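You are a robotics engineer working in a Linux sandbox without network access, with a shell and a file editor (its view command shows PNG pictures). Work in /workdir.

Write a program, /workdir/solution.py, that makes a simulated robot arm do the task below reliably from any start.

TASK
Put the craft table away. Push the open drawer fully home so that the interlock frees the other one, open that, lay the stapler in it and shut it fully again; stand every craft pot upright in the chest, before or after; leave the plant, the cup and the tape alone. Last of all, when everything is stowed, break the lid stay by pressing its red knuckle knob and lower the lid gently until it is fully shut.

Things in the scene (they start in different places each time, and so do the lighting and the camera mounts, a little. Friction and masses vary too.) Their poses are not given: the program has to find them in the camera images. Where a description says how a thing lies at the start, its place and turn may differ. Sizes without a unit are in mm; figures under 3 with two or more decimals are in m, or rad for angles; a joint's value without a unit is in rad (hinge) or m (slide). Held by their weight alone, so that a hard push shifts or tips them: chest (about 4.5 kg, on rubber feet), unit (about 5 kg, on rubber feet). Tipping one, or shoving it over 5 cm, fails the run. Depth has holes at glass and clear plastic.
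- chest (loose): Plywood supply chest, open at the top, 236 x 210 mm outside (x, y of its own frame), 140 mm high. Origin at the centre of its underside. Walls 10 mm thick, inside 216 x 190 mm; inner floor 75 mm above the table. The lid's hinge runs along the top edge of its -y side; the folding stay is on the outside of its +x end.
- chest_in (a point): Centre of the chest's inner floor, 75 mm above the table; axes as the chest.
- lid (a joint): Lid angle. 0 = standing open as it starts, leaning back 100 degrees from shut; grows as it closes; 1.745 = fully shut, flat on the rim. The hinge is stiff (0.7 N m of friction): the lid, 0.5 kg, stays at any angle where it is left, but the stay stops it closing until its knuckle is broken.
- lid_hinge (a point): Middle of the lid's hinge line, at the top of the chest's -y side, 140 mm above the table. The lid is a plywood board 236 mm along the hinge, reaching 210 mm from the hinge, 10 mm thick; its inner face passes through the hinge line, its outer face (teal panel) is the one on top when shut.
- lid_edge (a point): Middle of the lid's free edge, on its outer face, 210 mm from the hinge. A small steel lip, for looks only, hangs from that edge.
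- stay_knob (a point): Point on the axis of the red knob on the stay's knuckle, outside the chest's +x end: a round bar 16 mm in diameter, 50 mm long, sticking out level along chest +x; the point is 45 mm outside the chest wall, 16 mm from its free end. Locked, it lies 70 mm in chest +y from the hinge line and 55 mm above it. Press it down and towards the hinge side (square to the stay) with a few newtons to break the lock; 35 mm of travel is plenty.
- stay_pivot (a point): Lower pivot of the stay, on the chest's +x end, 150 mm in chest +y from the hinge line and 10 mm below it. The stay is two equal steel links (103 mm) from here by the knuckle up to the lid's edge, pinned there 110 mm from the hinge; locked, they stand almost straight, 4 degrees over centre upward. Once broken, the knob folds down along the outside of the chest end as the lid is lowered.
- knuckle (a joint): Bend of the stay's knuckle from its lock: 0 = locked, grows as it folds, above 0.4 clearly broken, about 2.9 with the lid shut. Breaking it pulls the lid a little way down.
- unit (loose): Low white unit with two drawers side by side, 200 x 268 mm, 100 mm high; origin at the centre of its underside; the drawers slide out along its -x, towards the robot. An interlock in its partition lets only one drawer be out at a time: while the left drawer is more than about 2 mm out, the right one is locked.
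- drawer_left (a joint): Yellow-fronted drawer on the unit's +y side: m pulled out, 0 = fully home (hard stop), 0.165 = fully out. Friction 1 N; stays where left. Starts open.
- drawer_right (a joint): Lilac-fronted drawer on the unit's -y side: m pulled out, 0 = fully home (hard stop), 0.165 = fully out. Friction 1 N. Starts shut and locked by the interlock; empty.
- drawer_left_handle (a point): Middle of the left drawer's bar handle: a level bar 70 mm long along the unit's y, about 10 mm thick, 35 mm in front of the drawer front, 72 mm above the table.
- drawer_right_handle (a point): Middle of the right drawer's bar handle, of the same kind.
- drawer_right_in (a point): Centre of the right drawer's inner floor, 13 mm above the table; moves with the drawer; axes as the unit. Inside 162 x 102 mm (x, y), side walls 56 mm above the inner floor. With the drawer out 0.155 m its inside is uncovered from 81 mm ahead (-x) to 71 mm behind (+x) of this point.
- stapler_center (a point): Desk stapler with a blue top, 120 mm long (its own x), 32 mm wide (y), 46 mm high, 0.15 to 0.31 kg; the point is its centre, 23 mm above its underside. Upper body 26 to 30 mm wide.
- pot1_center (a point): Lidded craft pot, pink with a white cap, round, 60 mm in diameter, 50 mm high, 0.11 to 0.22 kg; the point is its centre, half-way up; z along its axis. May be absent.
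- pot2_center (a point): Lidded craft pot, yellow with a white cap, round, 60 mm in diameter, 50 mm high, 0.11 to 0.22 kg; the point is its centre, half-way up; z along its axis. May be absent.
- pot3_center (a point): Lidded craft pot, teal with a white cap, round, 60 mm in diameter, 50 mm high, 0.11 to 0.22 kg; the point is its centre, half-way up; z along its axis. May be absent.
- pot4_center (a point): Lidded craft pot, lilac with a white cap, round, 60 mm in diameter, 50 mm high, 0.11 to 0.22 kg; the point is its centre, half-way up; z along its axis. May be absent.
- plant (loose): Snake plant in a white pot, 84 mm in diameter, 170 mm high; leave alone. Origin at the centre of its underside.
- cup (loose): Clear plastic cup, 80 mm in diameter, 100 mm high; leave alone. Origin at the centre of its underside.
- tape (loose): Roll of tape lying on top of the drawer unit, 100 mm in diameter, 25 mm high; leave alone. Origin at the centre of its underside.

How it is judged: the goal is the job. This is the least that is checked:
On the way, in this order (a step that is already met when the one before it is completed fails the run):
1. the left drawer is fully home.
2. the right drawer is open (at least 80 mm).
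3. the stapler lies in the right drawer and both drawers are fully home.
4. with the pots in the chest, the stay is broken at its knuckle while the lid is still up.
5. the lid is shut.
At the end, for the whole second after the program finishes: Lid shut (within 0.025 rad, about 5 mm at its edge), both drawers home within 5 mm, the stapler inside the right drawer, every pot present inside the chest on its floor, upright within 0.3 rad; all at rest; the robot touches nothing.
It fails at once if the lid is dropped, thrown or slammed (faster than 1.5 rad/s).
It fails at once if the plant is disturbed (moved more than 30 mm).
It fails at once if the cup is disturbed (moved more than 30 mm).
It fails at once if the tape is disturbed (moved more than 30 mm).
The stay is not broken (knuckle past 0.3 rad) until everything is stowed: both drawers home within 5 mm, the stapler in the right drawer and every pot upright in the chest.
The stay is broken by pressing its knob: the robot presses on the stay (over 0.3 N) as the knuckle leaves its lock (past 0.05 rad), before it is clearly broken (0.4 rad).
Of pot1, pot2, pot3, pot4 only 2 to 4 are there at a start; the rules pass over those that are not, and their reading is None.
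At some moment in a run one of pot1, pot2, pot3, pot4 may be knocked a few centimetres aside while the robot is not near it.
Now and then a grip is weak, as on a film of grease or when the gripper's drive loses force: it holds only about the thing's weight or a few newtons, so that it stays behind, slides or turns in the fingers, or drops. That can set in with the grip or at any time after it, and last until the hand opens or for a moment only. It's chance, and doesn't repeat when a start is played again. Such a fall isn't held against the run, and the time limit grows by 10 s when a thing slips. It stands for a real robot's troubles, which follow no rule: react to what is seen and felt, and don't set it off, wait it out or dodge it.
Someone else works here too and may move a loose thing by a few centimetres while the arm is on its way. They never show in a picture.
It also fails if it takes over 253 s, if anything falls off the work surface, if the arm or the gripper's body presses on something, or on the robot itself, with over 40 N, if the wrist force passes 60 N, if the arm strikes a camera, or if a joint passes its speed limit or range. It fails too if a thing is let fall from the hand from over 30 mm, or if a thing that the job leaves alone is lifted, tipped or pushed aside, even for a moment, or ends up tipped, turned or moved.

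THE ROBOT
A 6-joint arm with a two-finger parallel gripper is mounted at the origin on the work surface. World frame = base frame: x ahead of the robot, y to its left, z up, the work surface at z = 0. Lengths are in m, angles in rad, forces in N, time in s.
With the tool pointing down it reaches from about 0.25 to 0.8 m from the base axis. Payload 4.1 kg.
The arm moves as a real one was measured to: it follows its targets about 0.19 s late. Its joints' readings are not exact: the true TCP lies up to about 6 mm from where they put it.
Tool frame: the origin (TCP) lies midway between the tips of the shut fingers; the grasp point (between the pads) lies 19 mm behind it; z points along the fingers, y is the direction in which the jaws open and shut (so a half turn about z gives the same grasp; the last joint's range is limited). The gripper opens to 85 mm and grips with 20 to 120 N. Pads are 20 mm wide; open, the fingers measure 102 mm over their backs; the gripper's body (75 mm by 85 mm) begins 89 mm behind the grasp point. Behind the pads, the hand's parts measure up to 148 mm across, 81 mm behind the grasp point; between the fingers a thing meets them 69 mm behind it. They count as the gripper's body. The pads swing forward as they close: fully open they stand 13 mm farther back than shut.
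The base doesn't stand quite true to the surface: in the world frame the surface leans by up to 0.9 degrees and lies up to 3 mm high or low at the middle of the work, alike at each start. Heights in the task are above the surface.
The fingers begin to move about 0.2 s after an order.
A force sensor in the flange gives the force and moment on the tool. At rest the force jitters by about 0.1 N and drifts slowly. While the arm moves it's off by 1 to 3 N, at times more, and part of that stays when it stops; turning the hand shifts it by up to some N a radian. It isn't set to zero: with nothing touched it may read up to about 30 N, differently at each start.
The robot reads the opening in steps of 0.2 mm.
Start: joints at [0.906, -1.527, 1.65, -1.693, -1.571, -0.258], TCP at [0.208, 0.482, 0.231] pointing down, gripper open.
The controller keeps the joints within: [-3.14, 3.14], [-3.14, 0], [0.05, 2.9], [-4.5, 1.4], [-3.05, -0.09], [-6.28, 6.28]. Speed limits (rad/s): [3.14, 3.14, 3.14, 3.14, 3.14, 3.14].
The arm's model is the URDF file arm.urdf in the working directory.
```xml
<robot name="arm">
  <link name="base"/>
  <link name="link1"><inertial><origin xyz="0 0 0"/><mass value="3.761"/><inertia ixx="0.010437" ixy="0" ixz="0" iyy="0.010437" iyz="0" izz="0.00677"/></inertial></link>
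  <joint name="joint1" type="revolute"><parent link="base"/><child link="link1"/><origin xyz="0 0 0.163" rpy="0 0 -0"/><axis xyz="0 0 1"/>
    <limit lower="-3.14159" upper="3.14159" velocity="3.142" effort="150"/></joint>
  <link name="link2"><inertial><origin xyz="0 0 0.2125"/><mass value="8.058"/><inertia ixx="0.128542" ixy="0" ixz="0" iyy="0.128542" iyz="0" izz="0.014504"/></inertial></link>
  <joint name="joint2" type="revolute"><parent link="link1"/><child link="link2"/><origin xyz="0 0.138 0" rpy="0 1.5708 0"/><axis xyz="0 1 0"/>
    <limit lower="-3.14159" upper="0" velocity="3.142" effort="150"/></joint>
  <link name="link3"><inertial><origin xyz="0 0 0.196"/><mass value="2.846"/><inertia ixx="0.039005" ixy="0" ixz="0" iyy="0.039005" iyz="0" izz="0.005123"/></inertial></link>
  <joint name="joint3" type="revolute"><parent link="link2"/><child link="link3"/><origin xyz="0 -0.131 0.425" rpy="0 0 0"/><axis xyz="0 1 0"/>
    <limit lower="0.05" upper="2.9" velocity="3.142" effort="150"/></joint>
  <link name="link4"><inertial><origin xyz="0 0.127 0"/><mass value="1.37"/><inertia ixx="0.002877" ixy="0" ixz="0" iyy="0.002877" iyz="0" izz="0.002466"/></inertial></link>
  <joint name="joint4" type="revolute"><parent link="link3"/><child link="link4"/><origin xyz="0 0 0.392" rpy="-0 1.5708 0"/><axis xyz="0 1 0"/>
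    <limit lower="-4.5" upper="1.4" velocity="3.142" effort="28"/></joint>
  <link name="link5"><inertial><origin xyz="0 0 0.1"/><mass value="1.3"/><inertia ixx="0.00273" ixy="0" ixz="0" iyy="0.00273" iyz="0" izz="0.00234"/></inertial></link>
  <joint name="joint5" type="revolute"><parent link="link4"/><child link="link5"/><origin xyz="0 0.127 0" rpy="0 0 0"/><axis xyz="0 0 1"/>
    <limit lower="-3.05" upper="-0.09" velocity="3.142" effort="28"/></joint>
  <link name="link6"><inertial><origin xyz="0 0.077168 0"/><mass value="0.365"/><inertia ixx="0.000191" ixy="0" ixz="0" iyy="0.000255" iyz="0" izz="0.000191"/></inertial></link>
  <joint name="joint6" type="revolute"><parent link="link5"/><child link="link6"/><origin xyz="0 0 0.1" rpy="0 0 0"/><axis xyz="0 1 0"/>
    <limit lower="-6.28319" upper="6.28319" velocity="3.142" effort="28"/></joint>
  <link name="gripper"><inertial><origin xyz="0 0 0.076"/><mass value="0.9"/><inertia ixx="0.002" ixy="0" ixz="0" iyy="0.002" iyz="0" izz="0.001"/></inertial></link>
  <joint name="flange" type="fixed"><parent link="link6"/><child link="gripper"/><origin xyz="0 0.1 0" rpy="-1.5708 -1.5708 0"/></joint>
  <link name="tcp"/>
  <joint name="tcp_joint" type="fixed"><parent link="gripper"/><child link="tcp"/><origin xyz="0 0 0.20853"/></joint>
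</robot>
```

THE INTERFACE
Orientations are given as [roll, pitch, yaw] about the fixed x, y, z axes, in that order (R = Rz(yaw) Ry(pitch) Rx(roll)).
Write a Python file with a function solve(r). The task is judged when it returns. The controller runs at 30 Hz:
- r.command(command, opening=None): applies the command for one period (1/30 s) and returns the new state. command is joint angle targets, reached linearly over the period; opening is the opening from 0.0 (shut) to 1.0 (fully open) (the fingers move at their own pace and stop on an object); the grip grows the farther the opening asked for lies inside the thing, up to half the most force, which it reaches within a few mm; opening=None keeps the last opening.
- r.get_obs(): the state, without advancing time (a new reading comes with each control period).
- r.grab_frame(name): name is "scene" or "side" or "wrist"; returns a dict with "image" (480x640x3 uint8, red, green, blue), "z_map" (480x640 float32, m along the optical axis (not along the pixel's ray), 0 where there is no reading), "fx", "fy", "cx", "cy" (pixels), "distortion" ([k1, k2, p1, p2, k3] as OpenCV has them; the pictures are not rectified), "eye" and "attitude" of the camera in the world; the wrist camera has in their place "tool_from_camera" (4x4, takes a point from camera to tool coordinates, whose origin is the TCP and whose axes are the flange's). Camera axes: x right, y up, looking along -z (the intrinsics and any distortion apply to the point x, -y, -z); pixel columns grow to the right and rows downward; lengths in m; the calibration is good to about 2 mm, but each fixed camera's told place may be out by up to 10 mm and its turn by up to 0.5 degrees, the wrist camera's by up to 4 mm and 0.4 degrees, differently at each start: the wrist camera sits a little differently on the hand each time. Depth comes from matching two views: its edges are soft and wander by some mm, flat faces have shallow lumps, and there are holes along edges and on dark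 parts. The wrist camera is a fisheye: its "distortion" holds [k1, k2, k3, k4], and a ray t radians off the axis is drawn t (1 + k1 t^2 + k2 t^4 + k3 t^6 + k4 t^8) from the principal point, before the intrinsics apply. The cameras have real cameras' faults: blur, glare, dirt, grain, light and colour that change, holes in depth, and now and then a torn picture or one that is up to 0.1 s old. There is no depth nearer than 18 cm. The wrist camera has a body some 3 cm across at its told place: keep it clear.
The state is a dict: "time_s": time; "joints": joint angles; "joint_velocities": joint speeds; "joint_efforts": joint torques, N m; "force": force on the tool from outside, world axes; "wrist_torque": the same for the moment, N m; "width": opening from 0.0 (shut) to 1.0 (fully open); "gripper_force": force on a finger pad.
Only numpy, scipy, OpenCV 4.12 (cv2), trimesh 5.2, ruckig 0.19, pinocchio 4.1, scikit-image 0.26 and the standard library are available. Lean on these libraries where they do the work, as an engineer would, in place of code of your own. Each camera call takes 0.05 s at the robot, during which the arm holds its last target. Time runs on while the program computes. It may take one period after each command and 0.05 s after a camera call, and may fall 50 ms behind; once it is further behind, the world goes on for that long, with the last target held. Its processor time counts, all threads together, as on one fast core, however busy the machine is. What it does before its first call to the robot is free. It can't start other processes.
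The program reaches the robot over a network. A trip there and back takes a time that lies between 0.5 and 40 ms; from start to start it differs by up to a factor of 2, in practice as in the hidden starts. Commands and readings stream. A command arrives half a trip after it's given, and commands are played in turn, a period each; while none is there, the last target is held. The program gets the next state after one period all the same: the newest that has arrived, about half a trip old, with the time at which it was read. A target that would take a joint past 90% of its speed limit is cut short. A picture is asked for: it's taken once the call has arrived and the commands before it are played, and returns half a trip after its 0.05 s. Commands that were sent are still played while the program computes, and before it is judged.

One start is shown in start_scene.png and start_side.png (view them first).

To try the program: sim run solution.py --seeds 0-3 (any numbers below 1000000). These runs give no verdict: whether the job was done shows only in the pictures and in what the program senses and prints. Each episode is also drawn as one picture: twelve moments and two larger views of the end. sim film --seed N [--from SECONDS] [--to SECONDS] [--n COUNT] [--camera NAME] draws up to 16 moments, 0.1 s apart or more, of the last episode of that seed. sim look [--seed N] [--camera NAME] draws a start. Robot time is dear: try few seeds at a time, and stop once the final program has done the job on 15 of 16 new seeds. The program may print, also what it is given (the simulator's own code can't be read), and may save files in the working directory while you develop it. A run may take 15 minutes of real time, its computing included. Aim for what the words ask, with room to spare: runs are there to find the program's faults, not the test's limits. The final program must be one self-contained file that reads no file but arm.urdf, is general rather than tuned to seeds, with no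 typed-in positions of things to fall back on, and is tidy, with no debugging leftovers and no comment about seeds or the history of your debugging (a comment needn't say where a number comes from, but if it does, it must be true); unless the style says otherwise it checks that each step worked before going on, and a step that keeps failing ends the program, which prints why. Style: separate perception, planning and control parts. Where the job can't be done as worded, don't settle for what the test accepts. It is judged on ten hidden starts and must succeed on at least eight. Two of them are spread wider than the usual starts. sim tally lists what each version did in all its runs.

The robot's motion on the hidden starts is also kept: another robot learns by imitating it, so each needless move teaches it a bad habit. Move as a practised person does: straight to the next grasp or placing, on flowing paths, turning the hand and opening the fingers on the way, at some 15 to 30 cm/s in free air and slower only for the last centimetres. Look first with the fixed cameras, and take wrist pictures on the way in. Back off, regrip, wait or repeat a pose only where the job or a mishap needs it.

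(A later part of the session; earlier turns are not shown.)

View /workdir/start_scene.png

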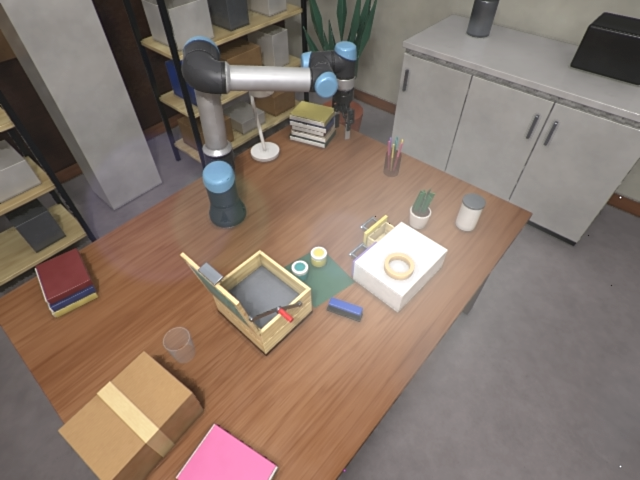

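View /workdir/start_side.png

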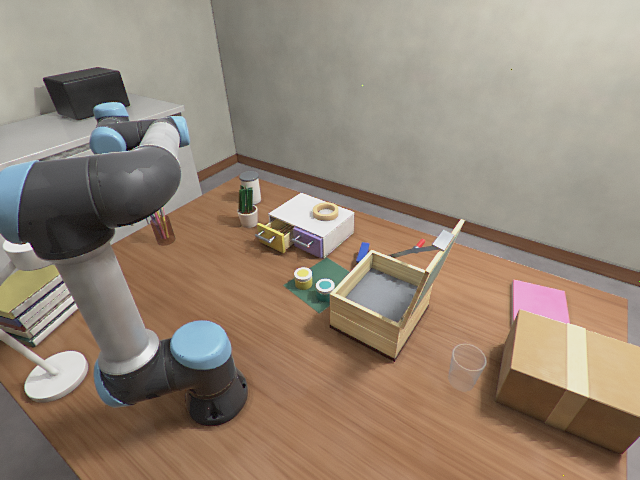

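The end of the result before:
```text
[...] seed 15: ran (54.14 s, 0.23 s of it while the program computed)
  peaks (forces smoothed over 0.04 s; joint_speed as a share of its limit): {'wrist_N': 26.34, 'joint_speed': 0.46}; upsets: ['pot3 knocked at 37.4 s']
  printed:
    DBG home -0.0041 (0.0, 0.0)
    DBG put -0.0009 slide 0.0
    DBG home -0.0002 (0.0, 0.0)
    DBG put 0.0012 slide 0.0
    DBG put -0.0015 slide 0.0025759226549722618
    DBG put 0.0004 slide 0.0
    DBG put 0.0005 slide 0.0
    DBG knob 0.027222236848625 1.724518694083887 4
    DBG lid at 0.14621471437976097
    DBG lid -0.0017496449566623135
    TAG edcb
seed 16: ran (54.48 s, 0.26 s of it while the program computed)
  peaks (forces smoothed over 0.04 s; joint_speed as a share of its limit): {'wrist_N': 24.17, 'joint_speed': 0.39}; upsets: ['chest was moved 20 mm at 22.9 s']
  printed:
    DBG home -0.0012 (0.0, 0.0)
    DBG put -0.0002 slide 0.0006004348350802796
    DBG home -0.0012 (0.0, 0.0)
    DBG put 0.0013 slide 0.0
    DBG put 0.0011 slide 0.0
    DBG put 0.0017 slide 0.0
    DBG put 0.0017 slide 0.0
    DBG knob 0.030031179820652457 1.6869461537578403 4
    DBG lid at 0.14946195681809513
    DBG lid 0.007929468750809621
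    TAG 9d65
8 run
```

```bash
cd /workdir; python dev/tr.py 988f 21.2 22.0; python dev/tr.py 33a0 24.9 25.9; cat > dev/pk.py <<'E'
import sys,glob;sys.path.insert(0,'/workdir')
from solution import *
import io_
for tag in sys.argv[1:] or [f[7:11] for f in glob.glob('data/r_*.pkl')]:
    log,fr=pickle.load(open('data/r_%s.pkl'%tag,'rb')) if 0 else io_.load(tag)
    t=np.array([o['time_s'] for _,_,o in log]);F=np.array([o['force'] for _,_,o in log]);g=np.array([o['gripper_force'] for _,_,o in log])
    n=np.linalg.norm(F-ndimage.median_filter(F,(31,1)),axis=1);pk=np.flatnonzero((n==ndimage.maximum_filter1d(n,15))&(n>8))
    print(tag,'trip %.0f'%(np.mean([b['time_s']-a['time_s']-.05 for _,_,a,b in fr])*1e3),' '.join('%.1f%s:%.0f'%(t[k],'g' if g[k-6]<25 and g[k]>25 else 'p' if g[k]>25 else '',n[k]) for k in pk))
E
python dev/pk.py; python dev/pl.py f85d; grep -v 'age 0' data/r_6b22.txt | head -8; python dev/fr.py 988f 19 30
```

View /workdir/pics/t2.png

View /workdir/pics/t.png

```text
21.21 [562.  50.  36.] [562.6  49.9  30.4] 43.0 55.8 g62.5 [5.2 2.7 4.1]
21.24 [562.  50.  40.] [562.3  50.   30.7] 43.0 55.6 g61.3 [3.8 3.9 0.7]
21.27 [562.   50.   44.9] [562.   50.   31.5] 43.0 55.6 g59.7 [ 3.6  3.1 -2.6]
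21.31 [562.   50.   50.7] [561.8  50.   32.9] 43.0 56.8 g41.4 [ 3.9  3.3 -2.7]
21.34 [562.   50.   57.4] [561.7  50.   35.2] 43.0 58.5 g10.4 [ 4.   3.4 -1.7]
21.38 [562.   49.9  64.9] [561.7  50.   38.3] 43.0 58.8 g5.7 [ 2.5  2.9 -1.3]
21.41 [561.8  49.4  73.4] [561.8  50.   42.3] 43.0 58.8 g4.2 [ 2.3  3.3 -1.1]
21.44 [561.3  47.8  82.5] [561.8  50.   47.1] 43.0 58.8 g3.2 [ 3.8  3.  -1.7]
21.48 [560.4  45.1  91.6] [561.9  49.9  52.7] 43.0 57.3 g0.1 [ 3.5  3.6 -1. ]
21.51 [559.3  41.4 100.4] [561.9  49.5  59.1] 43.0 49.7 g0.0 [ 3.3  3.  -1.9]
21.54 [557.8  36.8 108.8] [561.7  48.6  66.2] 43.0 44.0 g0.0 [ 3.1  3.1 -1.3]
21.57 [556.2  31.8 116.3] [561.4  47.2  73.8] 43.0 43.0 g0.0 [ 3.9  3.3 -0.7]
21.61 [554.6  26.8 122.6] [560.9  45.1  81.8] 43.0 43.0 g0.0 [ 3.7  3.1 -0.9]
21.64 [553.   22.  127.9] [560.2  42.3  89.7] 43.0 43.0 g0.0 [ 3.1  3.  -0.9]
21.68 [551.7  17.7 132.3] [559.2  39.   97.5] 43.0 43.0 g0.0 [ 4.1  3.1 -0.2]
21.71 [550.5  14.  135.8] [558.1  35.2 104.8] 43.0 43.0 g0.0 [4.  3.  0.2]
21.74 [549.5  10.8 138.6] [556.9  31.2 111.5] 43.0 43.0 g0.0 [3.1 2.3 0.6]
21.77 [548.7   8.3 140.8] [555.6  27.2 117.6] 43.0 43.0 g0.0 [3.7 2.6 0.4]
21.81 [548.1   6.6 142.2] [554.3  23.3 122.9] 43.0 43.0 g0.0 [4.2 2.5 0.3]
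21.84 [547.9   5.8 142.9] [553.1  19.7 127.5] 43.0 43.0 g0.0 [3.7 2.3 0.6]
21.88 [547.6   5.1 143.5] [552.   16.4 131.3] 43.0 43.0 g0.0 [3.4 3.1 0.6]
21.91 [547.6   5.1 143.5] [551.   13.7 134.4] 43.0 43.0 g0.0 [3.  2.5 0.4]
21.94 [547.6   5.1 143.5] [550.2  11.4 136.9] 43.0 43.0 g0.0 [2.9 3.1 1. ]
21.98 [547.6   5.1 143.5] [549.6   9.6 138.8] 43.0 43.0 g0.0 [3.8 2.8 1.3]

24.91 [450.   80.   27.3] [449.9  80.   28.6] 43.0 74.5 g0.0 [0.3 0.8 0.5]
24.94 [450.   80.   27.3] [449.9  80.   28.2] 43.0 69.6 g0.0 [0.8 1.1 0.3]
24.98 [450.   80.   27.3] [450.   80.   27.9] 43.0 64.7 g0.0 [0.7 1.2 0. ]
25.01 [450.   80.   27.3] [450.   80.   27.8] 43.0 59.7 g2.5 [3.1 4.7 5.2]
25.04 [450.   80.   27.3] [450.5  79.9  28.4] 43.0 56.3 g57.6 [-7.9  1.1 35.4]
25.07 [450.   80.   28.3] [450.8  79.9  28.6] 43.0 56.3 g58.7 [-7.2  1.5 26.1]
25.11 [450.   80.   29.2] [450.8  79.9  28.6] 43.0 56.3 g58.7 [-6.5  1.6 25.3]
25.14 [450.   80.   31.3] [450.7  79.9  28.7] 43.0 56.1 g59.5 [-4.5  0.9 19.6]
25.18 [450.   80.   34.4] [450.6  79.9  28.8] 43.0 56.1 g62.0 [0.8 0.6 7.1]
25.21 [450.   80.   38.4] [450.4  80.   29.1] 43.0 55.8 g63.8 [0.4 1.6 0.6]
25.24 [450.   80.   43.3] [450.   80.   29.9] 43.0 55.8 g62.6 [-0.3  0.4 -2.6]
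25.27 [450.  80.  49.] [449.8  80.   31.4] 43.0 56.3 g57.1 [ 0.7  1.1 -3. ]
25.31 [450.   80.   55.7] [449.7  80.   33.7] 43.0 58.8 g12.8 [ 1.4  1.  -1.9]
25.34 [450.   80.   63.2] [449.8  80.   36.8] 43.0 58.8 g6.8 [ 0.8  0.1 -2.3]
25.38 [450.   80.   71.6] [449.8  80.   40.7] 43.0 58.8 g3.5 [-0.5 -0.5 -2.5]
25.41 [450.   79.5  80.8] [449.9  80.   45.5] 43.0 58.5 g5.3 [ 0.9 -0.2 -2.8]
25.44 [450.1  77.8  89.9] [450.   79.9  51. ] 43.0 57.5 g5.4 [ 1.3  0.7 -1.3]
25.48 [450.3  75.1  98.5] [450.2  79.8  57.4] 43.0 50.2 g0.0 [ 1.5  0.5 -1.2]
25.51 [450.6  71.2 107.1] [450.3  79.4  64.5] 43.0 44.0 g0.0 [-0.1  1.5 -2.2]
25.54 [450.9  66.5 114.9] [450.5  78.6  72.1] 43.0 43.0 g0.0 [ 0.5  1.1 -1.1]
25.57 [451.2  61.7 121.5] [450.8  77.1  80. ] 43.0 43.0 g0.0 [-0.1  1.  -1.5]
25.61 [451.5  57.  127. ] [451.1  75.   88. ] 43.0 43.0 g0.0 [ 0.9  1.7 -1.2]
25.64 [451.8  52.7 131.5] [451.4  72.2  95.8] 43.0 43.0 g0.0 [-0.8  1.5 -0.6]
25.68 [452.1  48.9 135.1] [451.7  68.9 103.2] 43.0 43.0 g0.0 [ 0.   0.9 -0.3]
25.71 [452.3  45.7 138. ] [452.   65.3 110.1] 43.0 43.0 g0.0 [0.3 1.6 0.6]
25.74 [452.4  43.2 140.2] [452.2  61.6 116.3] 43.0 43.0 g0.0 [0.1 0.6 0.8]
25.77 [452.6  41.4 141.7] [452.4  57.9 121.7] 43.0 43.0 g0.0 [-0.2  1.6  0.1]
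25.81 [452.6  40.6 142.3] [452.6  54.4 126.4] 43.0 43.0 g0.0 [0.1 0.9 1.3]
25.84 [452.7  39.8 143. ] [452.7  51.2 130.4] 43.0 43.0 g0.0 [-0.7  1.   0.6]
25.88 [452.7  39.8 143. ] [452.8  48.5 133.6] 43.0 43.0 g0.0 [1.  0.4 0.7]

f85d trip 2 3.5:12 10.4g:10 13.7p:15 17.8:19 22.0g:20 25.6p:37 28.6g:35 31.5p:9 34.7:31 38.1p:45 41.6:27 45.1p:28 54.1:23
33a0 trip 2 4.4:15 7.1g:24 10.2p:40 12.9g:39 15.8p:33 18.5:32 21.8p:33 25.0g:36 28.3g:26 31.5p:28 39.4g:9 42.4p:14 46.8:20 56.6:24
0753 trip 2 4.0:16 14.7p:18 19.0:17 21.8g:24 24.8p:29 27.8:33 30.8p:25 39.7:21
6b22 trip 2 4.3:16 11.3g:9 14.6p:15 19.0:21 21.7g:32 24.8p:35 27.5:31 30.6p:29 39.6:23
988f trip 3 3.8:15 10.7g:9 14.2p:15 18.4:17 21.1g:27 24.3g:28 30.4:29 33.4p:29 36.5g:26 39.8p:23 43.0:27 46.4p:29 56.5:29
9621 trip 3 3.7:16 11.1g:9 14.6p:15 18.8:17 21.6g:24 25.0p:26 27.9g:37 31.1p:31 34.3g:18 37.7p:27 41.3g:24 45.2p:26 54.5:24
9d65 trip 2 4.0:17 14.4p:18 18.8:21 21.6g:25 24.9p:29 27.7g:23 30.6p:24 33.4g:25 36.7p:23 39.9:23 43.2p:20 52.4:22
edcb trip 3 3.7:12 10.8g:8 14.2p:19 18.6:18 21.4g:42 24.4p:29 27.0:30 30.1p:20 32.8:21 36.0p:26 39.2g:19 42.6p:28 52.1:19
  0.29 see_loose_pots 2 -> [[446, 28], [538, -84]] U(667 205 -3.0) C(428 -273 -9.6)  [14 ms]
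  0.29 see_stapler True -> (658 -83 -174.7)0.045 True False 0.00  [16 ms]
  1.88 see_unit True -> (670 206 -3.8)[0.042 0.   ]  [29 ms]
  4.72 see_unit True -> (678 205 -4.0)[0. 0.]  [36 ms]
  5.64 see_unit True -> (679 205 -3.9)[0. 0.]  [16 ms]
  8.30 see_unit True -> (679 206 -3.4)[0.    0.152]  [34 ms]
 10.22 see_stapler True -> (667 -75 183.8)0.046 True False 0.00  [17 ms]
 10.22 see_loose_pots 0 -> [[446, 28], [538, -84]]  [11 ms]
```

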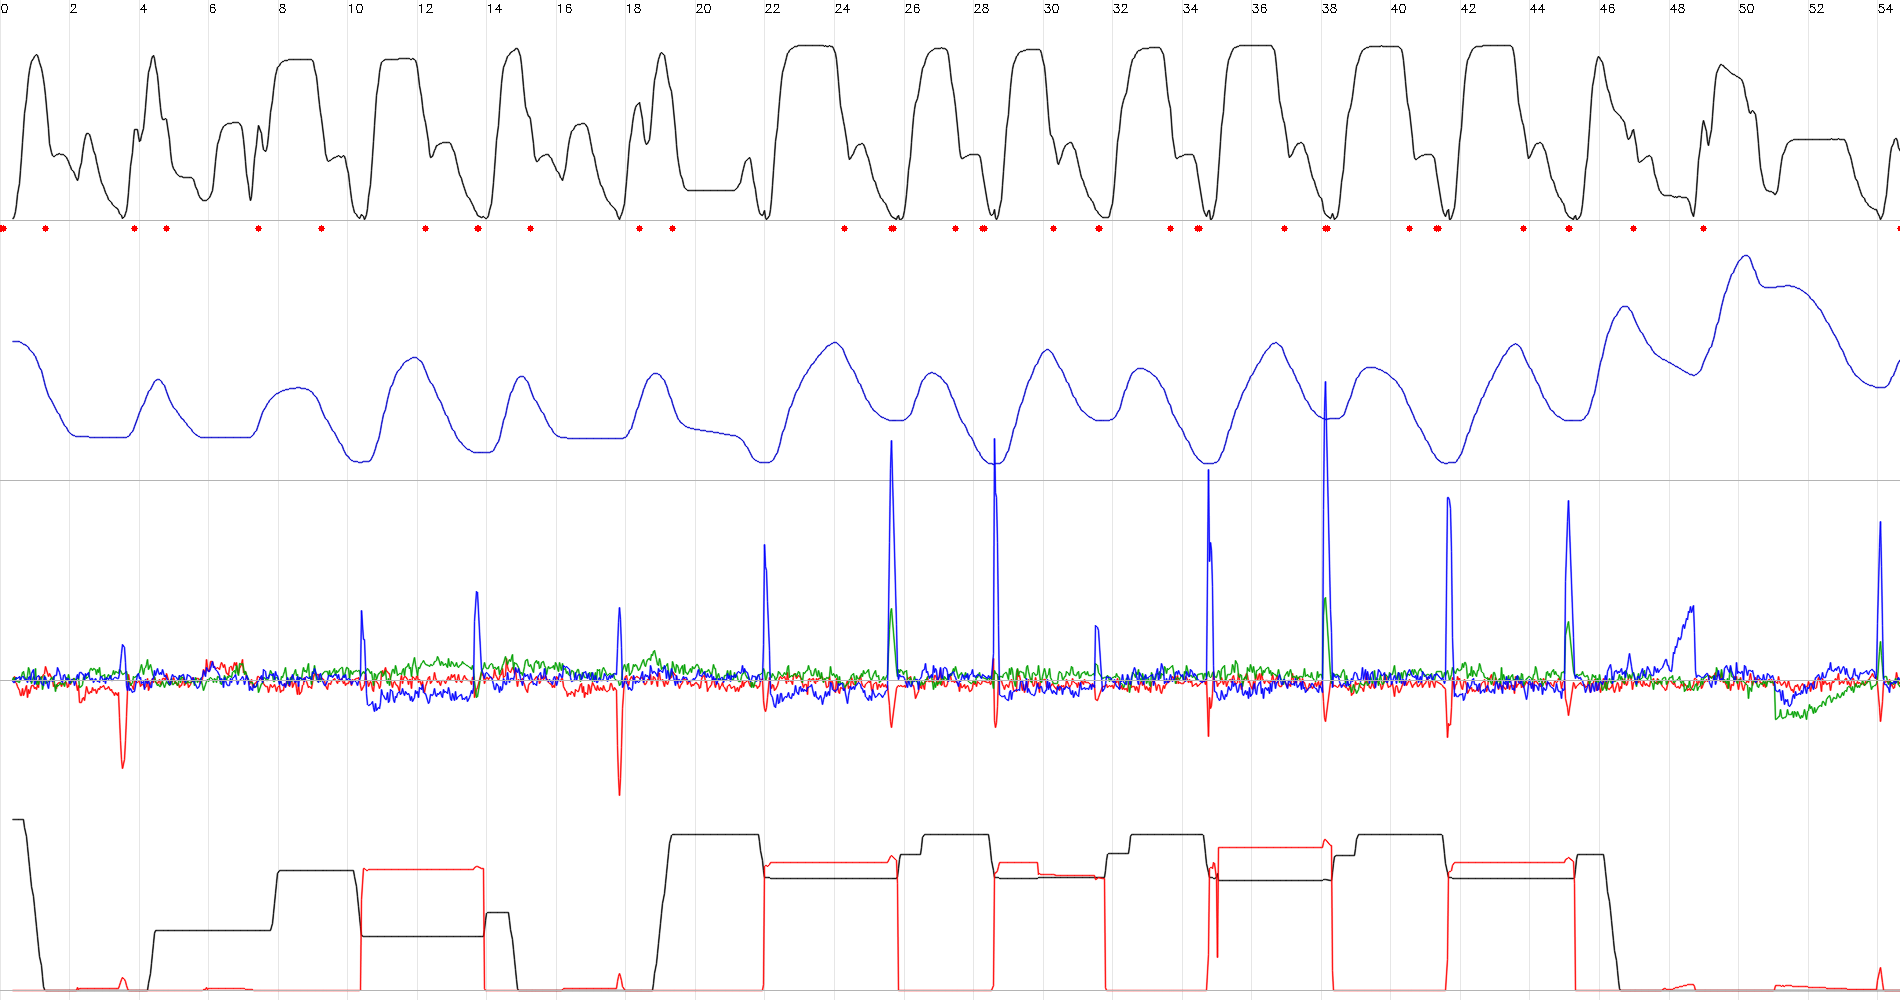

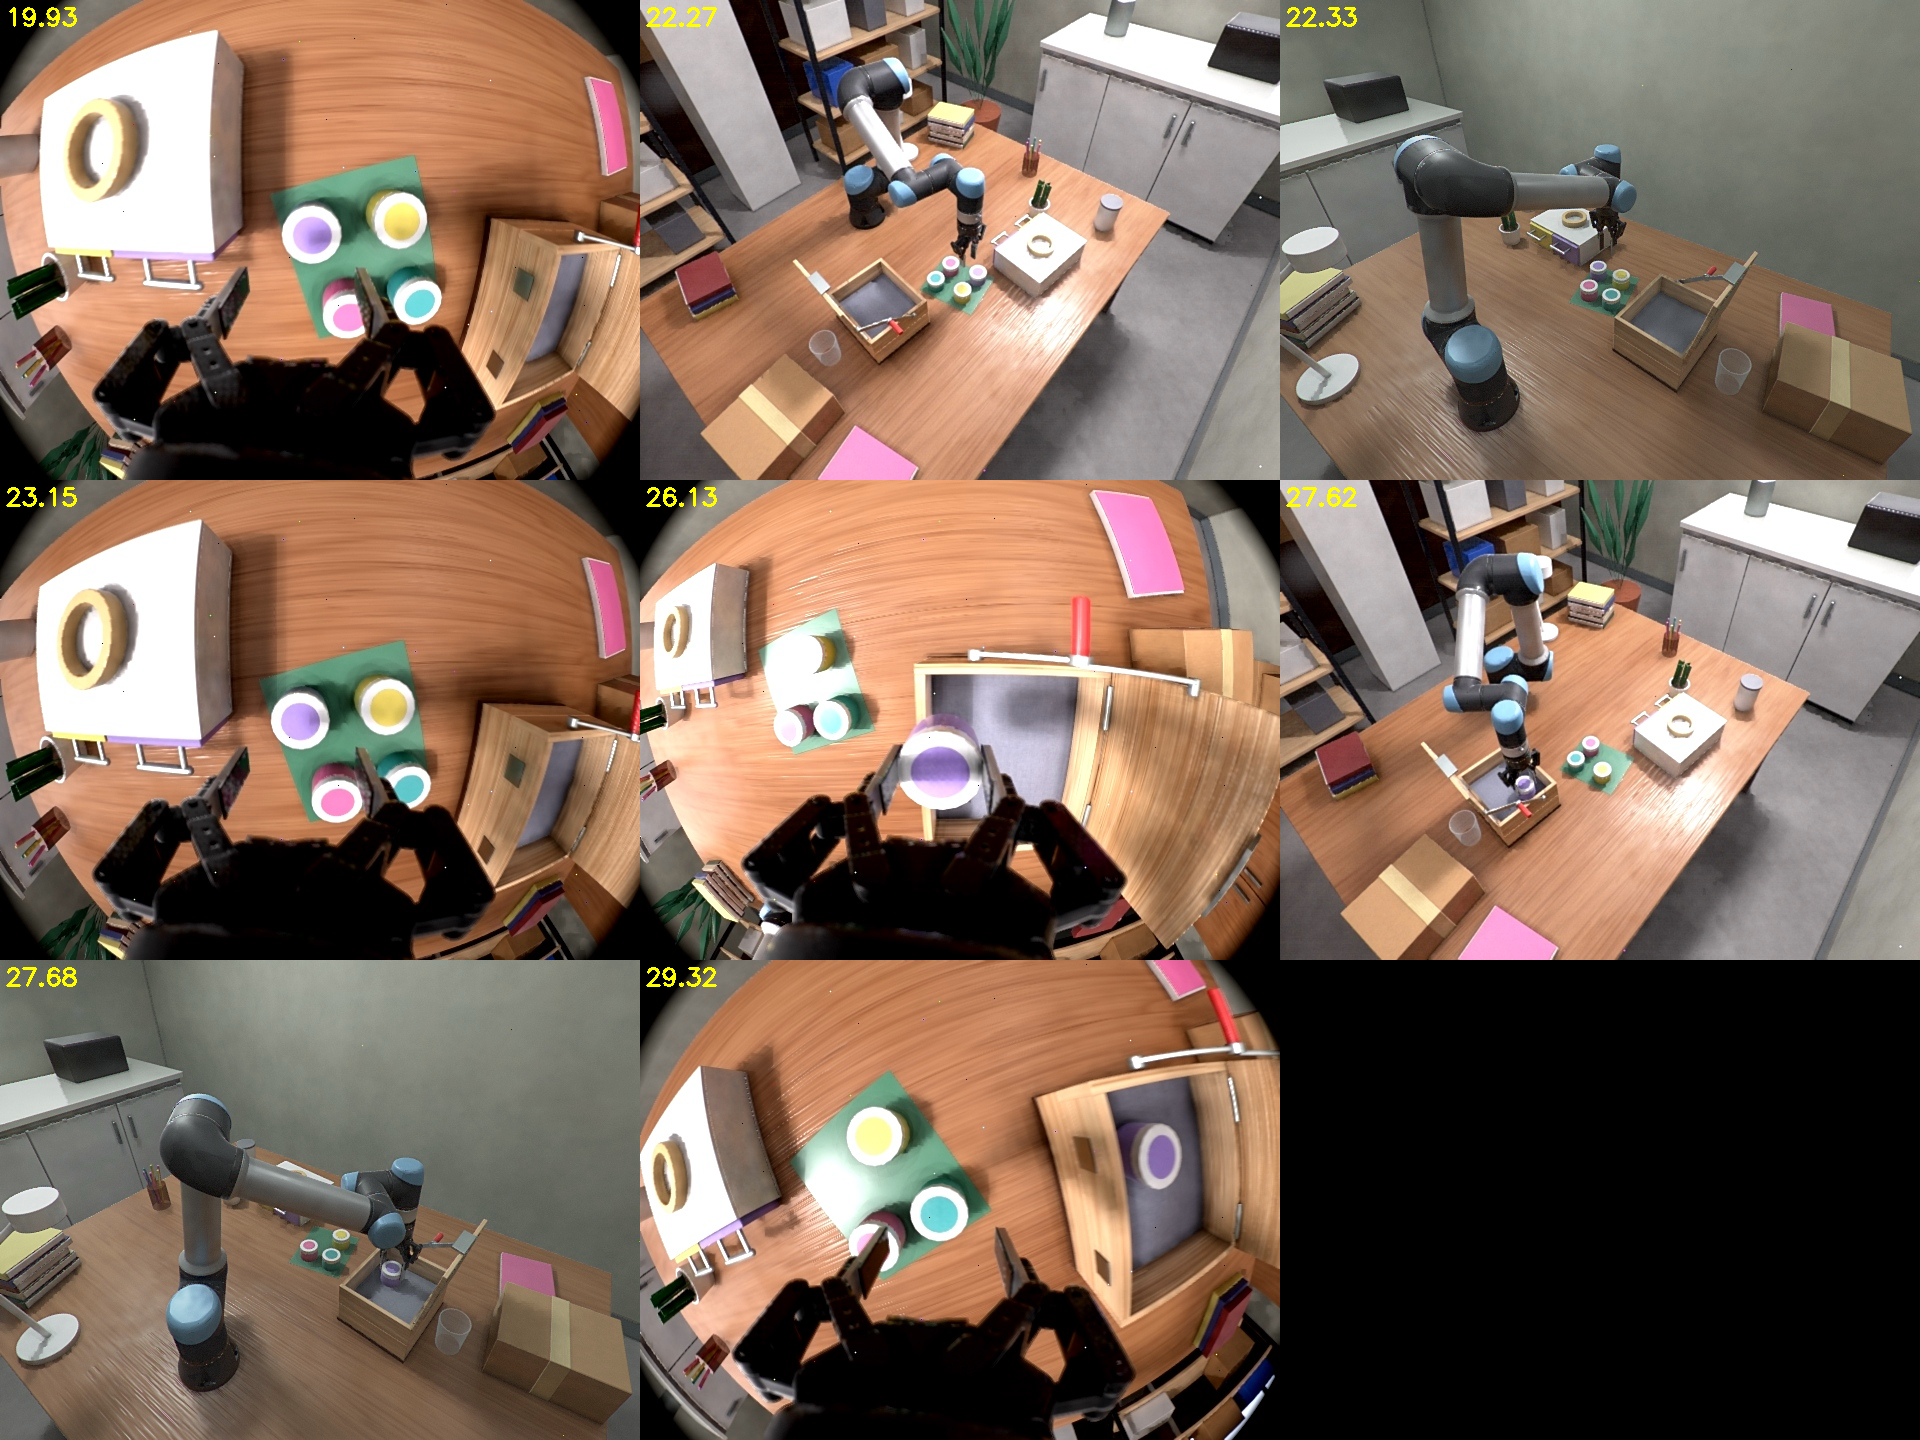

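```bash
cd /workdir/dev; python - <<'E'
from ed import Ed
e=Ed()
e.rep('''    xy: np.ndarray
    top: float

    @property
    def bottom(self):
        return self.top - POT_HEIGHT

    def prism(self):
        return prism(self.xy, 0, 0, 0, POT_RADIUS, self.top)
''','''    xy: np.ndarray
    top: float
    upside_down: bool = False

    @property
    def bottom(self):
        return self.top - POT_HEIGHT

    def prism(self):
        return prism(self.xy, 0, 0, 0, POT_RADIUS, self.top)


@dataclass(eq=False)
class LyingPot(Body):
    """A pot on its side, with its cap towards its own +x."""
    top: float

    @property
    def bottom(self):
        return self.top - 2 * POT_RADIUS

    def prism(self):
        return prism(self.xy, self.yaw, POT_HEIGHT / 2, POT_RADIUS, 0, self.top)

    def distance(self, points):
        local = self.to_local(points)
        along = np.abs(local[:, 0]) - POT_HEIGHT / 2
        across = np.hypot(local[:, 1], local[:, 2] - self.top + POT_RADIUS) - POT_RADIUS
        return np.hypot(np.maximum(along, 0), np.maximum(across, 0)) + np.minimum(np.maximum(along, across), 0)
''')
e.rep('''    def level(self, grid, height):''','''    def level_colours(self, grid, height):
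        return cv2.remap(self.frame["image"], *self._level_pixels(grid, height)[0], cv2.INTER_LINEAR)

    def level(self, grid, height):''')
e.between("def fit_body(","    for scale in",'''def fit_body(body, view, sides=()):
    """A chest or unit fitted to a view, with the drawers on some sides free to slide.

    Also returns the share of the points around it that it explains.
    """
    points = points_near(body, view, 0.05, 900)
    if len(points) < 100:
        return body, 0.0

    def moved(change):
        trial = replace(body, xy=body.xy + change[:2], yaw=body.yaw + change[2] / 0.12)
        for side, slide in zip(sides, change[3:]):
            trial = trial.with_drawer(side, body.out[side] + slide)
        return trial

    def misfit(change):
        trial = moved(change)
        return face_distance(trial.to_local(points), trial.boxes(), trial.to_local(view.eye))

    def slopes(change):
        here = misfit(change)
        return np.stack([misfit(change + step) - here for step in 1e-4 * np.eye(len(change))], 1) / 1e-4

    change = np.zeros(3 + len(sides))
''')
e.between("        outs = [drawer_opening(unit, side, view) for side in sides]","        if self.stapler is not None and self.unit.holds",'''        out = None if side is None else drawer_opening(unit, side, view)
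        if out is not None:
            unit = fit_body(unit.with_drawer(side, out), view, [side])[0]
            unit = unit.with_drawer(side, max(unit.out[side], 0.0))
''')
e.rep('''view, sides=()):
        """Update the unit, and the drawers on some sides; whether all that was seen."""''','''view, side=None):
        """Update the unit, and the drawer on one side if asked; whether all that was seen."""''')
e.rep("return None not in outs","return side is None or out is not None")
e.s=e.s.replace("view, [side]):","view, side):").replace("wrist(), [side])","wrist(), side)").replace("wrist(), [RIGHT])","wrist(), RIGHT)")
e.rep('''def is_blue(colours):
    hue, saturation, value = np.moveaxis(cv2.cvtColor(colours.reshape(-1, 1, 3), cv2.COLOR_RGB2HSV), -1, 0)
    return ((hue > 102) & (hue < 126) & (saturation > 95) & (value > 25)).reshape(colours.shape[:-1])
''','''def hsv(colours):
    return cv2.cvtColor(np.uint8(colours).reshape(-1, 1, 3), cv2.COLOR_RGB2HSV)[:, 0].T


def is_blue(colours):
    hue, saturation, value = hsv(colours)
    return (hue > 102) & (hue < 126) & (saturation > 95) & (value > 25)


def is_upside_down(pot, view):
    """Whether a pot's top lacks the white ring of the cap around its coloured middle."""
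    grid = Grid(pot.xy, 2 * POT_RADIUS, 0.002)
    colours = view.level_colours(grid, pot.top)
    radius = np.linalg.norm(grid.centres() - pot.xy, axis=-1)
    middle, ring = (np.median(colours[area], axis=0) for area in (radius < 0.013, abs(radius - 0.0245) < 0.002))
    return bool(np.linalg.norm(middle - ring) < 0.1 * np.linalg.norm(middle) and hsv(ring)[1, 0] > 45)
''')
e.rep('''def find_stapler(views''','''def unexplained(view, known, support):
    """Groups of points, with their colours, that stand about as high as a lying pot and are no known thing."""
    points = np.c_[view.points, view.colours]
    points = points[(points[:, 2] > 0.035) & (points[:, 2] < CHEST_RIM + 0.005)]
    at_known = (side_distance(points, known) < 0.008) & (points[:, 2:3] < known[:, 6] + 0.035)
    return [blob for blob in blobs(points[~at_known.any(-1)], 0.008, 2) if len(blob) > 25
            and abs(np.percentile(blob[:, 2], 90) - support(blob[:, :2].mean(0)) - 2 * POT_RADIUS) < 0.010]


def find_lying_pot(view, known, support):
    """A pot on its side: a level cylinder whose paler end is the cap."""
    for blob in unexplained(view, known, support)[:3]:
        middle, points = blob[:, :2].mean(0), blob[:, :3]
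        top = support(middle) + 2 * POT_RADIUS
        fits = [least_squares(lambda x: LyingPot(x[:2], x[2], top).distance(points), [*middle, yaw],
                              loss="cauchy", f_scale=0.002, x_scale=[0.01, 0.01, 0.3], max_nfev=15)
                for yaw in np.arange(3) * np.pi / 3]
        fit = min(fits, key=lambda fit: fit.cost)
        pot, on = LyingPot(fit.x[:2], fit.x[2], top), np.abs(fit.fun) < 0.003
        along = pot.to_local(points[on])[:, 0]
        if on.mean() > 0.6 and min(np.sum(along > 0.014), np.sum(along < -0.014)) > 4:
            saturation = hsv(blob[on, 3:])[1]
            if np.median(saturation[along > 0.014]) > np.median(saturation[along < -0.014]):
                pot.yaw += np.pi
            return pot
    return None


def find_stapler(views''')
e.rep("self.pots, self.pot_count, self.stapler, self.strays = [], 0, None, []","self.pots, self.pot_count, self.stapler, self.strays = [], 0, None, []\n        self.lying_pot, self.pot_has_fallen = None, False")
e.rep("self.pots + [self.stapler] if","self.pots + [self.stapler, self.lying_pot] if")
e.rep('''    def fixed_views(self''','''    def pots_to_stow(self):
        return self.loose_pots() + [pot for pot in self.stowed_pots() if pot.upside_down]

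    def pot_is_missing(self):
        return len(self.pots) + (self.lying_pot is not None) < self.pot_count

    def fixed_views(self''')
e.rep('''    def see_strays(''','''    def see_lying_pot(self, view):
        self.lying_pot = None
        self.lying_pot = find_lying_pot(view, self.obstacles(), self.support)
        return self.lying_pot is not None

    def see_strays(''')
e.rep('''        if self.stapler is not None and self.stapler.outlined:
            solid.append(self.stapler.prism())
''','''        solid += [thing.prism() for thing in (self.stapler, self.lying_pot) if thing is not None]
''')
e.rep('''        return seen + found
''','''        if self.pot_has_fallen and views[0].lens.fisheye:
            for pot in seen + found:
                pot.upside_down = is_upside_down(pot, views[0])
        return seen + found
''')
# planning
e.rep("thing: Pot | Stapler","thing: Pot | LyingPot | Stapler")
e.rep('''        if isinstance(self.thing, Pot):
            flat = POT_RADIUS * heading(np.arange(12) * np.pi / 6).T
        else:
            flat = np.array([(x, y) for x in np.linspace(-0.5, 0.5, 7) * STAPLER_LENGTH
                             for y in (-self.thing.width / 2, self.thing.width / 2)])
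''','''        if isinstance(self.thing, Stapler):
            flat = np.array([(x, y) for x in np.linspace(-0.5, 0.5, 7) * STAPLER_LENGTH
                             for y in (-self.thing.width / 2, self.thing.width / 2)])
        else:
            flat = POT_RADIUS * heading(np.arange(12) * np.pi / 6).T
''')
e.rep('''def stapler_opening(''','''def plan_lying_grasp(world, yaw):
    """A grasp across a lying pot's round sides or, if they are hemmed in, across its ends."""
    pot = world.lying_pot
    poses = np.array([[*pot.xy, tip_height(pot.top - 0.012, 2 * POT_RADIUS),
                       nearest_turn(pot.yaw + k * np.pi / 2, yaw), 0] for k in range(4)])
    gaps = clearance(hand_outline(POT_OPENING), poses, world.obstacles(without=pot)) + [0, 0.005, 0, 0.005]
    return best_pose(poses, gaps, np.array([0, 2.5, 1, 2.5]) + 0.2 * np.abs(poses[:, 3] - yaw))[0]


def plan_tipping(world, load, start):
    """Where to set a fallen pot down on the table, leaning so that it topples a quarter turn.

    A lying pot then stands, and one that was upside down lies. One held by its ends is only laid down.
    """
    pot = load.thing
    if isinstance(pot, LyingPot):
        pitch = -np.round(np.cos(load.grasp[3] - pot.yaw)) * np.radians(58)
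        axis = np.pi / 2 - abs(pitch)
    else:
        pitch, axis = load.grasp[4] - np.radians(64), np.radians(64)
    height = POT_HEIGHT / 2 * np.cos(axis) + POT_RADIUS * np.sin(axis)
    beyond_tcp = load.grasp[2] - (pot.top + pot.bottom) / 2
    obstacles = world.obstacles()
    spots = Grid((world.chest.xy + world.unit.xy) / 2 - [0.08, 0], 0.30, 0.03).centres().reshape(-1, 2)
    spots = spots[(side_distance(spots, obstacles).min(-1) > 0.07) & (np.abs(np.hypot(*spots.T) - 0.45) < 0.10)]
    if len(spots) == 0:
        raise JobError("there is no room to turn a fallen pot")
    # The hand leans away from the base, which keeps the forearm high.
    yaws = nearest_turn(np.arctan2(spots[:, 1], spots[:, 0]) + np.pi * (pitch < 0), np.pi / 2)
    poses = np.array([[*(spot + beyond_tcp * np.sin(pitch) * heading(yaw)),
                       height + beyond_tcp * np.cos(pitch), yaw, pitch] for spot, yaw in zip(spots, yaws)])
    gaps = clearance(np.vstack([hand_outline(FULL_OPENING), WRIST_OUTLINE]), poses, obstacles)
    pose, gap = best_pose(poses, gaps - 0.015, np.linalg.norm(poses[:, :2] - start[:2], axis=1))
    if gap < -0.010:
        raise JobError("there is no room to turn a fallen pot")
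    return pose


def stapler_opening(''')
e.rep('''def posed(outline''','''WRIST_OUTLINE = np.array([(x, y, back) for x in (-0.045, 0.045) for y in (-0.045, 0, 0.045)
                          for back in np.arange(0.14, 0.37, 0.03)])


def posed(outline''')
e.rep(".min(0) < 0.2]",".min(0) < 0.2 + 0.2 * np.abs(poses[:, 4]).max()]")
e.rep("RELEASE_GAP = 0.012\n","RELEASE_GAP = 0.012\nPOT_LIGHT_GRIP = 0.0575  # a full grip would press the pot onto the table as the pads swing forward\n")
# control
e.rep("FIRM_GRIP = 25.0","LEAST_GRIP = 10.0")
e.between("    def await_grip","    def await_release",'''    def await_grip(self):
        """Wait until the closing fingers press on something or have met nothing; whether they press."""
        self.wait(0.8, lambda reading: reading.grip > LEAST_GRIP)
        return self.state.grip > LEAST_GRIP

''')
e.rep("0.29, 0.16, 0.11, 0.016","0.29, 0.16, 0.11, 0.014")
# job
e.rep('''                print(f"{self.arm.state.time:.1f} s, {reason}")
''','''                print(f"{self.arm.state.time:.1f} s, {reason}")
                self.arm.wait(PERIOD)
''')
e.rep('''                self.world.stapler = None
            raise Retry("it slipped''','''                self.world.stapler = None
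            else:
                self.world.pot_has_fallen = True
            raise Retry("it slipped''')
e.between("    def take(self","    def look_down",'''    def take(self, thing, grasp, opening, widths, first_grip):
        """Come down around a thing and close to a first grip; its width must lie between two limits."""
        arm, world = self.arm, self.world
        path = rounded(line_up(arm.pose, grasp, thing.top + 0.005), 0.02)
        if np.linalg.norm(at_height(grasp - arm.pose, 0) * PATH_METRIC) > 0.06:
            raise Retry("it has moved")
        if clearance(hand_outline(opening), path, world.obstacles(without=thing)).min() < LEAST_CLEARANCE / 2:
            raise Retry("the way down is not clear")
        if not arm.follow(path, NEAR_SPEED, 0.0, arm.pushed(9), opening=opening):
            raise Retry("the fingers met something on the way down")
        arm.set_opening(first_grip)
        if world.stowed_pots() and thing in world.loose_pots():
            world.see_stowed_pots(world.fixed_views(world.chest))
        if not (arm.await_grip() and widths[0] < arm.state.opening < widths[1]):
            arm.set_opening(opening)
            arm.await_release()
            raise Retry("the grip missed or is weak")
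        arm.opening = widths[0] - 0.008
        self.load = Load(thing, at_height(grasp, arm.measured_pose[2]))

    def put(self, place, edge, slide):
        """Lower the load past an edge until it is felt to stand, and order the fingers open.

        slide is how much lower than at first it may hang in the fingers.
        """
        arm = self.arm
        near, under = at_height(place, place[2] + slide + 0.003), at_height(place, place[2] - 0.010)
        clear = np.clip(edge + self.load.drop + slide + 0.003, near[2], arm.pose[2])
        grip, touch, firm = arm.state.grip, arm.pushed(6), arm.pushed(13)

        def slipping(reading):
            return abs(reading.grip - grip) > 5

        if arm.follow(rounded(line_up(arm.pose, near, clear), 0.02), 0.13, TOUCH_SPEED, touch, slipping, softly=True):
            arm.follow([under], TOUCH_SPEED, 0.0, arm.pushed(4), self.load_is_lost)
        self.check_load()
        if arm.pose[2] > near[2] + 0.003:
            lowest = at_height(place, min(arm.pose[2], place[2] + GRIP_DEPTH))
            if arm.follow([lowest], 0.04, TOUCH_SPEED, firm, self.load_is_lost):
                arm.follow([under], TOUCH_SPEED, 0.0, firm, self.load_is_lost)
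            self.check_load()
        print('DBG put', round(arm.pose[2] - place[2], 4), 'slide', round(slide, 4))
        if arm.pose[2] > place[2] + GRIP_DEPTH + 0.002:
            raise Retry("something is in the way underneath")
        arm.set_opening(arm.state.opening + RELEASE_GAP)
        self.load = None

''')
e.rep("np.r_[xy, 0, self.arm.pose[3], 0], 0.20, FULL_OPENING)","np.r_[xy - 0.04 * heading(yaw), 0, yaw, 0], 0.19, FULL_OPENING)")
e.rep('''gone missing."""
''','''gone missing."""
        yaw = np.clip(self.arm.pose[3], self.world.chest.yaw, self.world.chest.yaw + np.pi)
''')
e.rep("(0.020, 0.052))","(0.020, 0.052), 0.012)")
e.rep('''        world.see_unit(self.cameras.wrist(), side)
''','''        view = self.cameras.wrist()
        world.see_unit(view, side)
        if side == RIGHT and world.loose_pots():
            world.see_loose_pots([view], world.loose_pots()[0].xy)
''')
e.between("    def stow_pots(self","    # ---- Lid",'''    def stow_pots(self):
        world = self.world
        for _ in range(world.pot_count + self.TRIES):
            if len(world.pots) == world.pot_count and not world.pots_to_stow():
                return
            self.attempt(self.move_pot)
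        raise JobError("the pots do not get into the chest")

    def move_pot(self):
        """Put one pot into the chest or, if it has fallen over, give it a quarter turn on the table."""
        world = self.world
        if self.load is None:
            self.find_missing_pots()
            if world.lying_pot is not None:
                self.fetch_lying_pot()
            elif world.pots_to_stow():
                self.fetch_pot()
            else:
                return
        if isinstance(self.load.thing, LyingPot) or self.load.thing.upside_down:
            self.tip_pot()
        else:
            self.stand_pot_in_chest()

    def find_missing_pots(self):
        """Look with the fixed cameras, then from above, until all pots are accounted for."""
        world = self.world
        if not world.pot_is_missing():
            return
        views = world.fixed_views(world.chest)
        world.see_loose_pots(views)
        world.see_stowed_pots(views)
        traces = [blob[:, :2].mean(0) for view in views
                  for blob in unexplained(view, world.obstacles(), world.support)[:1]]
        for xy in traces + [self.arm.pose[:2], world.chest.xy]:
            if world.pot_is_missing():
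                self.look_for_pots(xy)
        if world.pot_is_missing():
            raise JobError("a pot is lost, or lies where it cannot be made out")

    def look_for_pots(self, xy):
        world, view = self.world, self.look_down(xy)
        world.see_loose_pots([view], xy)
        world.see_stowed_pots([view])
        if world.pot_is_missing():
            world.see_lying_pot(view)

    def fetch_pot(self):
        arm, world = self.arm, self.world
        plans = [(pot, *plan_pot_grasp(world, pot, arm.pose[3])) for pot in world.pots_to_stow()]
        pot, grasp, _ = min(plans, key=lambda plan: np.linalg.norm((plan[1] - arm.pose) * PATH_METRIC)
                            + 30 * max(GOOD_CLEARANCE - plan[2], 0))
        view = self.come_over(grasp, pot.top + 0.04, POT_OPENING)
        seen = world.see_loose_pots([view], grasp[:2]) if pot in world.loose_pots() else world.see_stowed_pots([view])
        if pot not in seen or world.pot_is_missing():
            arm.wait(PERIOD)
            world.see_loose_pots(world.fixed_views(world.chest))
        if pot not in seen or pot not in world.pots:
            raise Retry("the pot is not where it was")
        world.see_strays(view, pot.xy, pot.top)
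        self.take(pot, plan_pot_grasp(world, pot, grasp[3], 3.0)[0], POT_OPENING, (0.051, 0.065), POT_LIGHT_GRIP)
        world.pots.remove(pot)

    def stand_pot_in_chest(self):
        arm, world, load = self.arm, self.world, self.load
        place = plan_pot_placing(world, load, arm.pose)
        view = self.come_over(place, CHEST_RIM + load.drop + 0.022)
        if not world.see_chest(view):
            raise Retry("the chest is not to be seen")
        world.see_stowed_pots([view])
        world.see_strays(view, place[:2], CHEST_FLOOR + POT_HEIGHT)
        place = plan_pot_placing(world, load, place, 3.0)
        if np.linalg.norm(at_height(place - arm.pose, 0) * PATH_METRIC) > 0.06:
            raise Retry("its place in the chest is taken")
        self.put(place, CHEST_RIM, slide_in_hand(view, POT_RADIUS, load.thing.top - load.grasp[2]))
        world.pots.append(Pot(place[:2] - load.lead * heading(place[3]), CHEST_FLOOR + POT_HEIGHT))
        world.see_loose_pots(world.fixed_views(world.chest))
        arm.await_release()

    def fetch_lying_pot(self):
        world = self.world
        grasp = plan_lying_grasp(world, self.arm.pose[3])
        if not world.see_lying_pot(self.come_over(grasp, world.lying_pot.top + 0.045, POT_OPENING)):
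            raise Retry("the fallen pot is not where it was")
        self.take(world.lying_pot, plan_lying_grasp(world, grasp[3]), POT_OPENING, (0.042, 0.065), 0.044)
        world.lying_pot = None

    def tip_pot(self):
        arm = self.arm
        place = plan_tipping(self.world, self.load, arm.pose)
        self.come_over(place, place[2] + 0.05)
        self.put(place, 0.0, 0.003)
        arm.opening = FULL_OPENING
        arm.wait(1.0)
        arm.follow([at_height(arm.pose, arm.pose[2] + 0.07)], NEAR_SPEED, NEAR_SPEED)
        self.look_for_pots(place[:2])

''')
e.rep('''        if len(seen) < world.pot_count:
''','''        if len(seen) < world.pot_count or world.pots_to_stow():
''')
e.save()
E
cd ..; python dev/t2.py | head -3
cat > dev/t4.py <<'E'
# replay recorded wrist frames: upside-down test on upright pots
import sys,glob;sys.path.insert(0,'/workdir')
from solution import *
import io_
L=None;n=0;R=[]
for tag in [f[7:11] for f in glob.glob('data/r_*.pkl')]:
    log,fr=io_.load(tag)
    for nm,f,o,_ in fr:
        if nm!='wrist':continue
        L=L or Lens(f);v=View(f,L,KINEMATICS.tool(o['joints'])@f['tool_from_camera'])
        for top in(.05,.125):
            for p in find_pots([v],Grid((.5,-.05),.7,.002),top):
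                g=Grid(p.xy,.06,.002);c=v.level_colours(g,top);r=np.linalg.norm(g.centres()-p.xy,axis=-1)
                m,ri=(np.median(c[a],axis=0) for a in(r<.013,abs(r-.0245)<.002));R.append((np.linalg.norm(m-ri)/np.linalg.norm(m),hsv(ri)[1,0],hsv(m)[1,0]))
                n+=1
                if is_upside_down(p,v):print(tag,o['time_s'],p,m,ri)
R=np.array(R);print(n,np.percentile(R,[0,1,5,50,95,99,100],axis=0).round(2))
E
python dev/t4.py
```

```text
0 3 True [19, 15, 44] 26 1 2 0.47 0.006
1 2 True [17, 17] 127 0 1 0.45 0.004
2 2 True [12, 12] 62 0 2 0.46 0.005
f85d 0.1 Pot(xy=array([0.444, 0.044]), top=0.05, upside_down=False) [162. 104. 132.] [149. 111. 130.]
f85d 0.1 Pot(xy=array([ 0.472, -0.174]), top=0.125, upside_down=False) [65. 45. 21.] [62. 40. 20.]
f85d 18.3833 Pot(xy=array([ 0.412, -0.37 ]), top=0.125, upside_down=False) [35. 23.  4.] [34. 21.  2.]
f85d 19.3333 Pot(xy=array([ 0.426, -0.374]), top=0.125, upside_down=False) [42. 28.  8.] [39. 26.  6.]
33a0 0.1083 Pot(xy=array([ 0.5  , -0.114]), top=0.125, upside_down=False) [173. 129. 103.] [169. 131. 105.]
33a0 5.95 Pot(xy=array([ 0.54 , -0.012]), top=0.05, upside_down=False) [255. 255. 143.] [253. 253. 178.]
33a0 38.2333 Pot(xy=array([ 0.4  , -0.262]), top=0.125, upside_down=False) [253. 237. 185.] [247.  223.5 180.5]
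0753 1.3833 Pot(xy=array([ 0.592, -0.09 ]), top=0.125, upside_down=False) [201. 160. 114.] [193.  149.  106.5]
6b22 8.2417 Pot(xy=array([ 0.538, -0.19 ]), top=0.125, upside_down=False) [135. 100.  66.] [141. 106.  70.]
988f 0.1083 Pot(xy=array([ 0.522, -0.19 ]), top=0.125, upside_down=False) [254. 223. 173.] [252. 216. 170.]
9621 0.1083 Pot(xy=array([ 0.466, -0.172]), top=0.125, upside_down=False) [252. 238. 186.] [252.  231.5 184. ]
9621 12.9667 Pot(xy=array([ 0.476, -0.186]), top=0.125, upside_down=False) [222. 181. 140.] [216. 178. 142.]
9d65 1.4 Pot(xy=array([ 0.58, -0.02]), top=0.05, upside_down=False) [252. 167. 230.] [244.  196.5 229. ]
9d65 19.3667 Pot(xy=array([ 0.404, -0.37 ]), top=0.125, upside_down=False) [75. 56. 35.] [77. 57. 36.]
edcb 1.3167 Pot(xy=array([ 0.598, -0.066]), top=0.125, upside_down=False) [115.  83.  66.] [114.  84.  69.]
edcb 1.3167 Pot(xy=array([ 0.534, -0.05 ]), top=0.125, upside_down=False) [115.  90.  73.] [114.  89.  75.]
edcb 19.125 Pot(xy=array([ 0.432, -0.232]), top=0.125, upside_down=False) [93. 70. 55.] [87. 65. 50.]
312 [[0.0000e+00 0.0000e+00 0.0000e+00]
 [0.0000e+00 0.0000e+00 0.0000e+00]
 [0.0000e+00 0.0000e+00 0.0000e+00]
 [2.3000e-01 1.0000e+00 9.2000e+01]
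 [8.0000e-01 6.9000e+01 1.7845e+02]
 [1.2500e+00 1.6893e+02 2.4736e+02]
 [3.2600e+00 2.4000e+02 2.5500e+02]]
```

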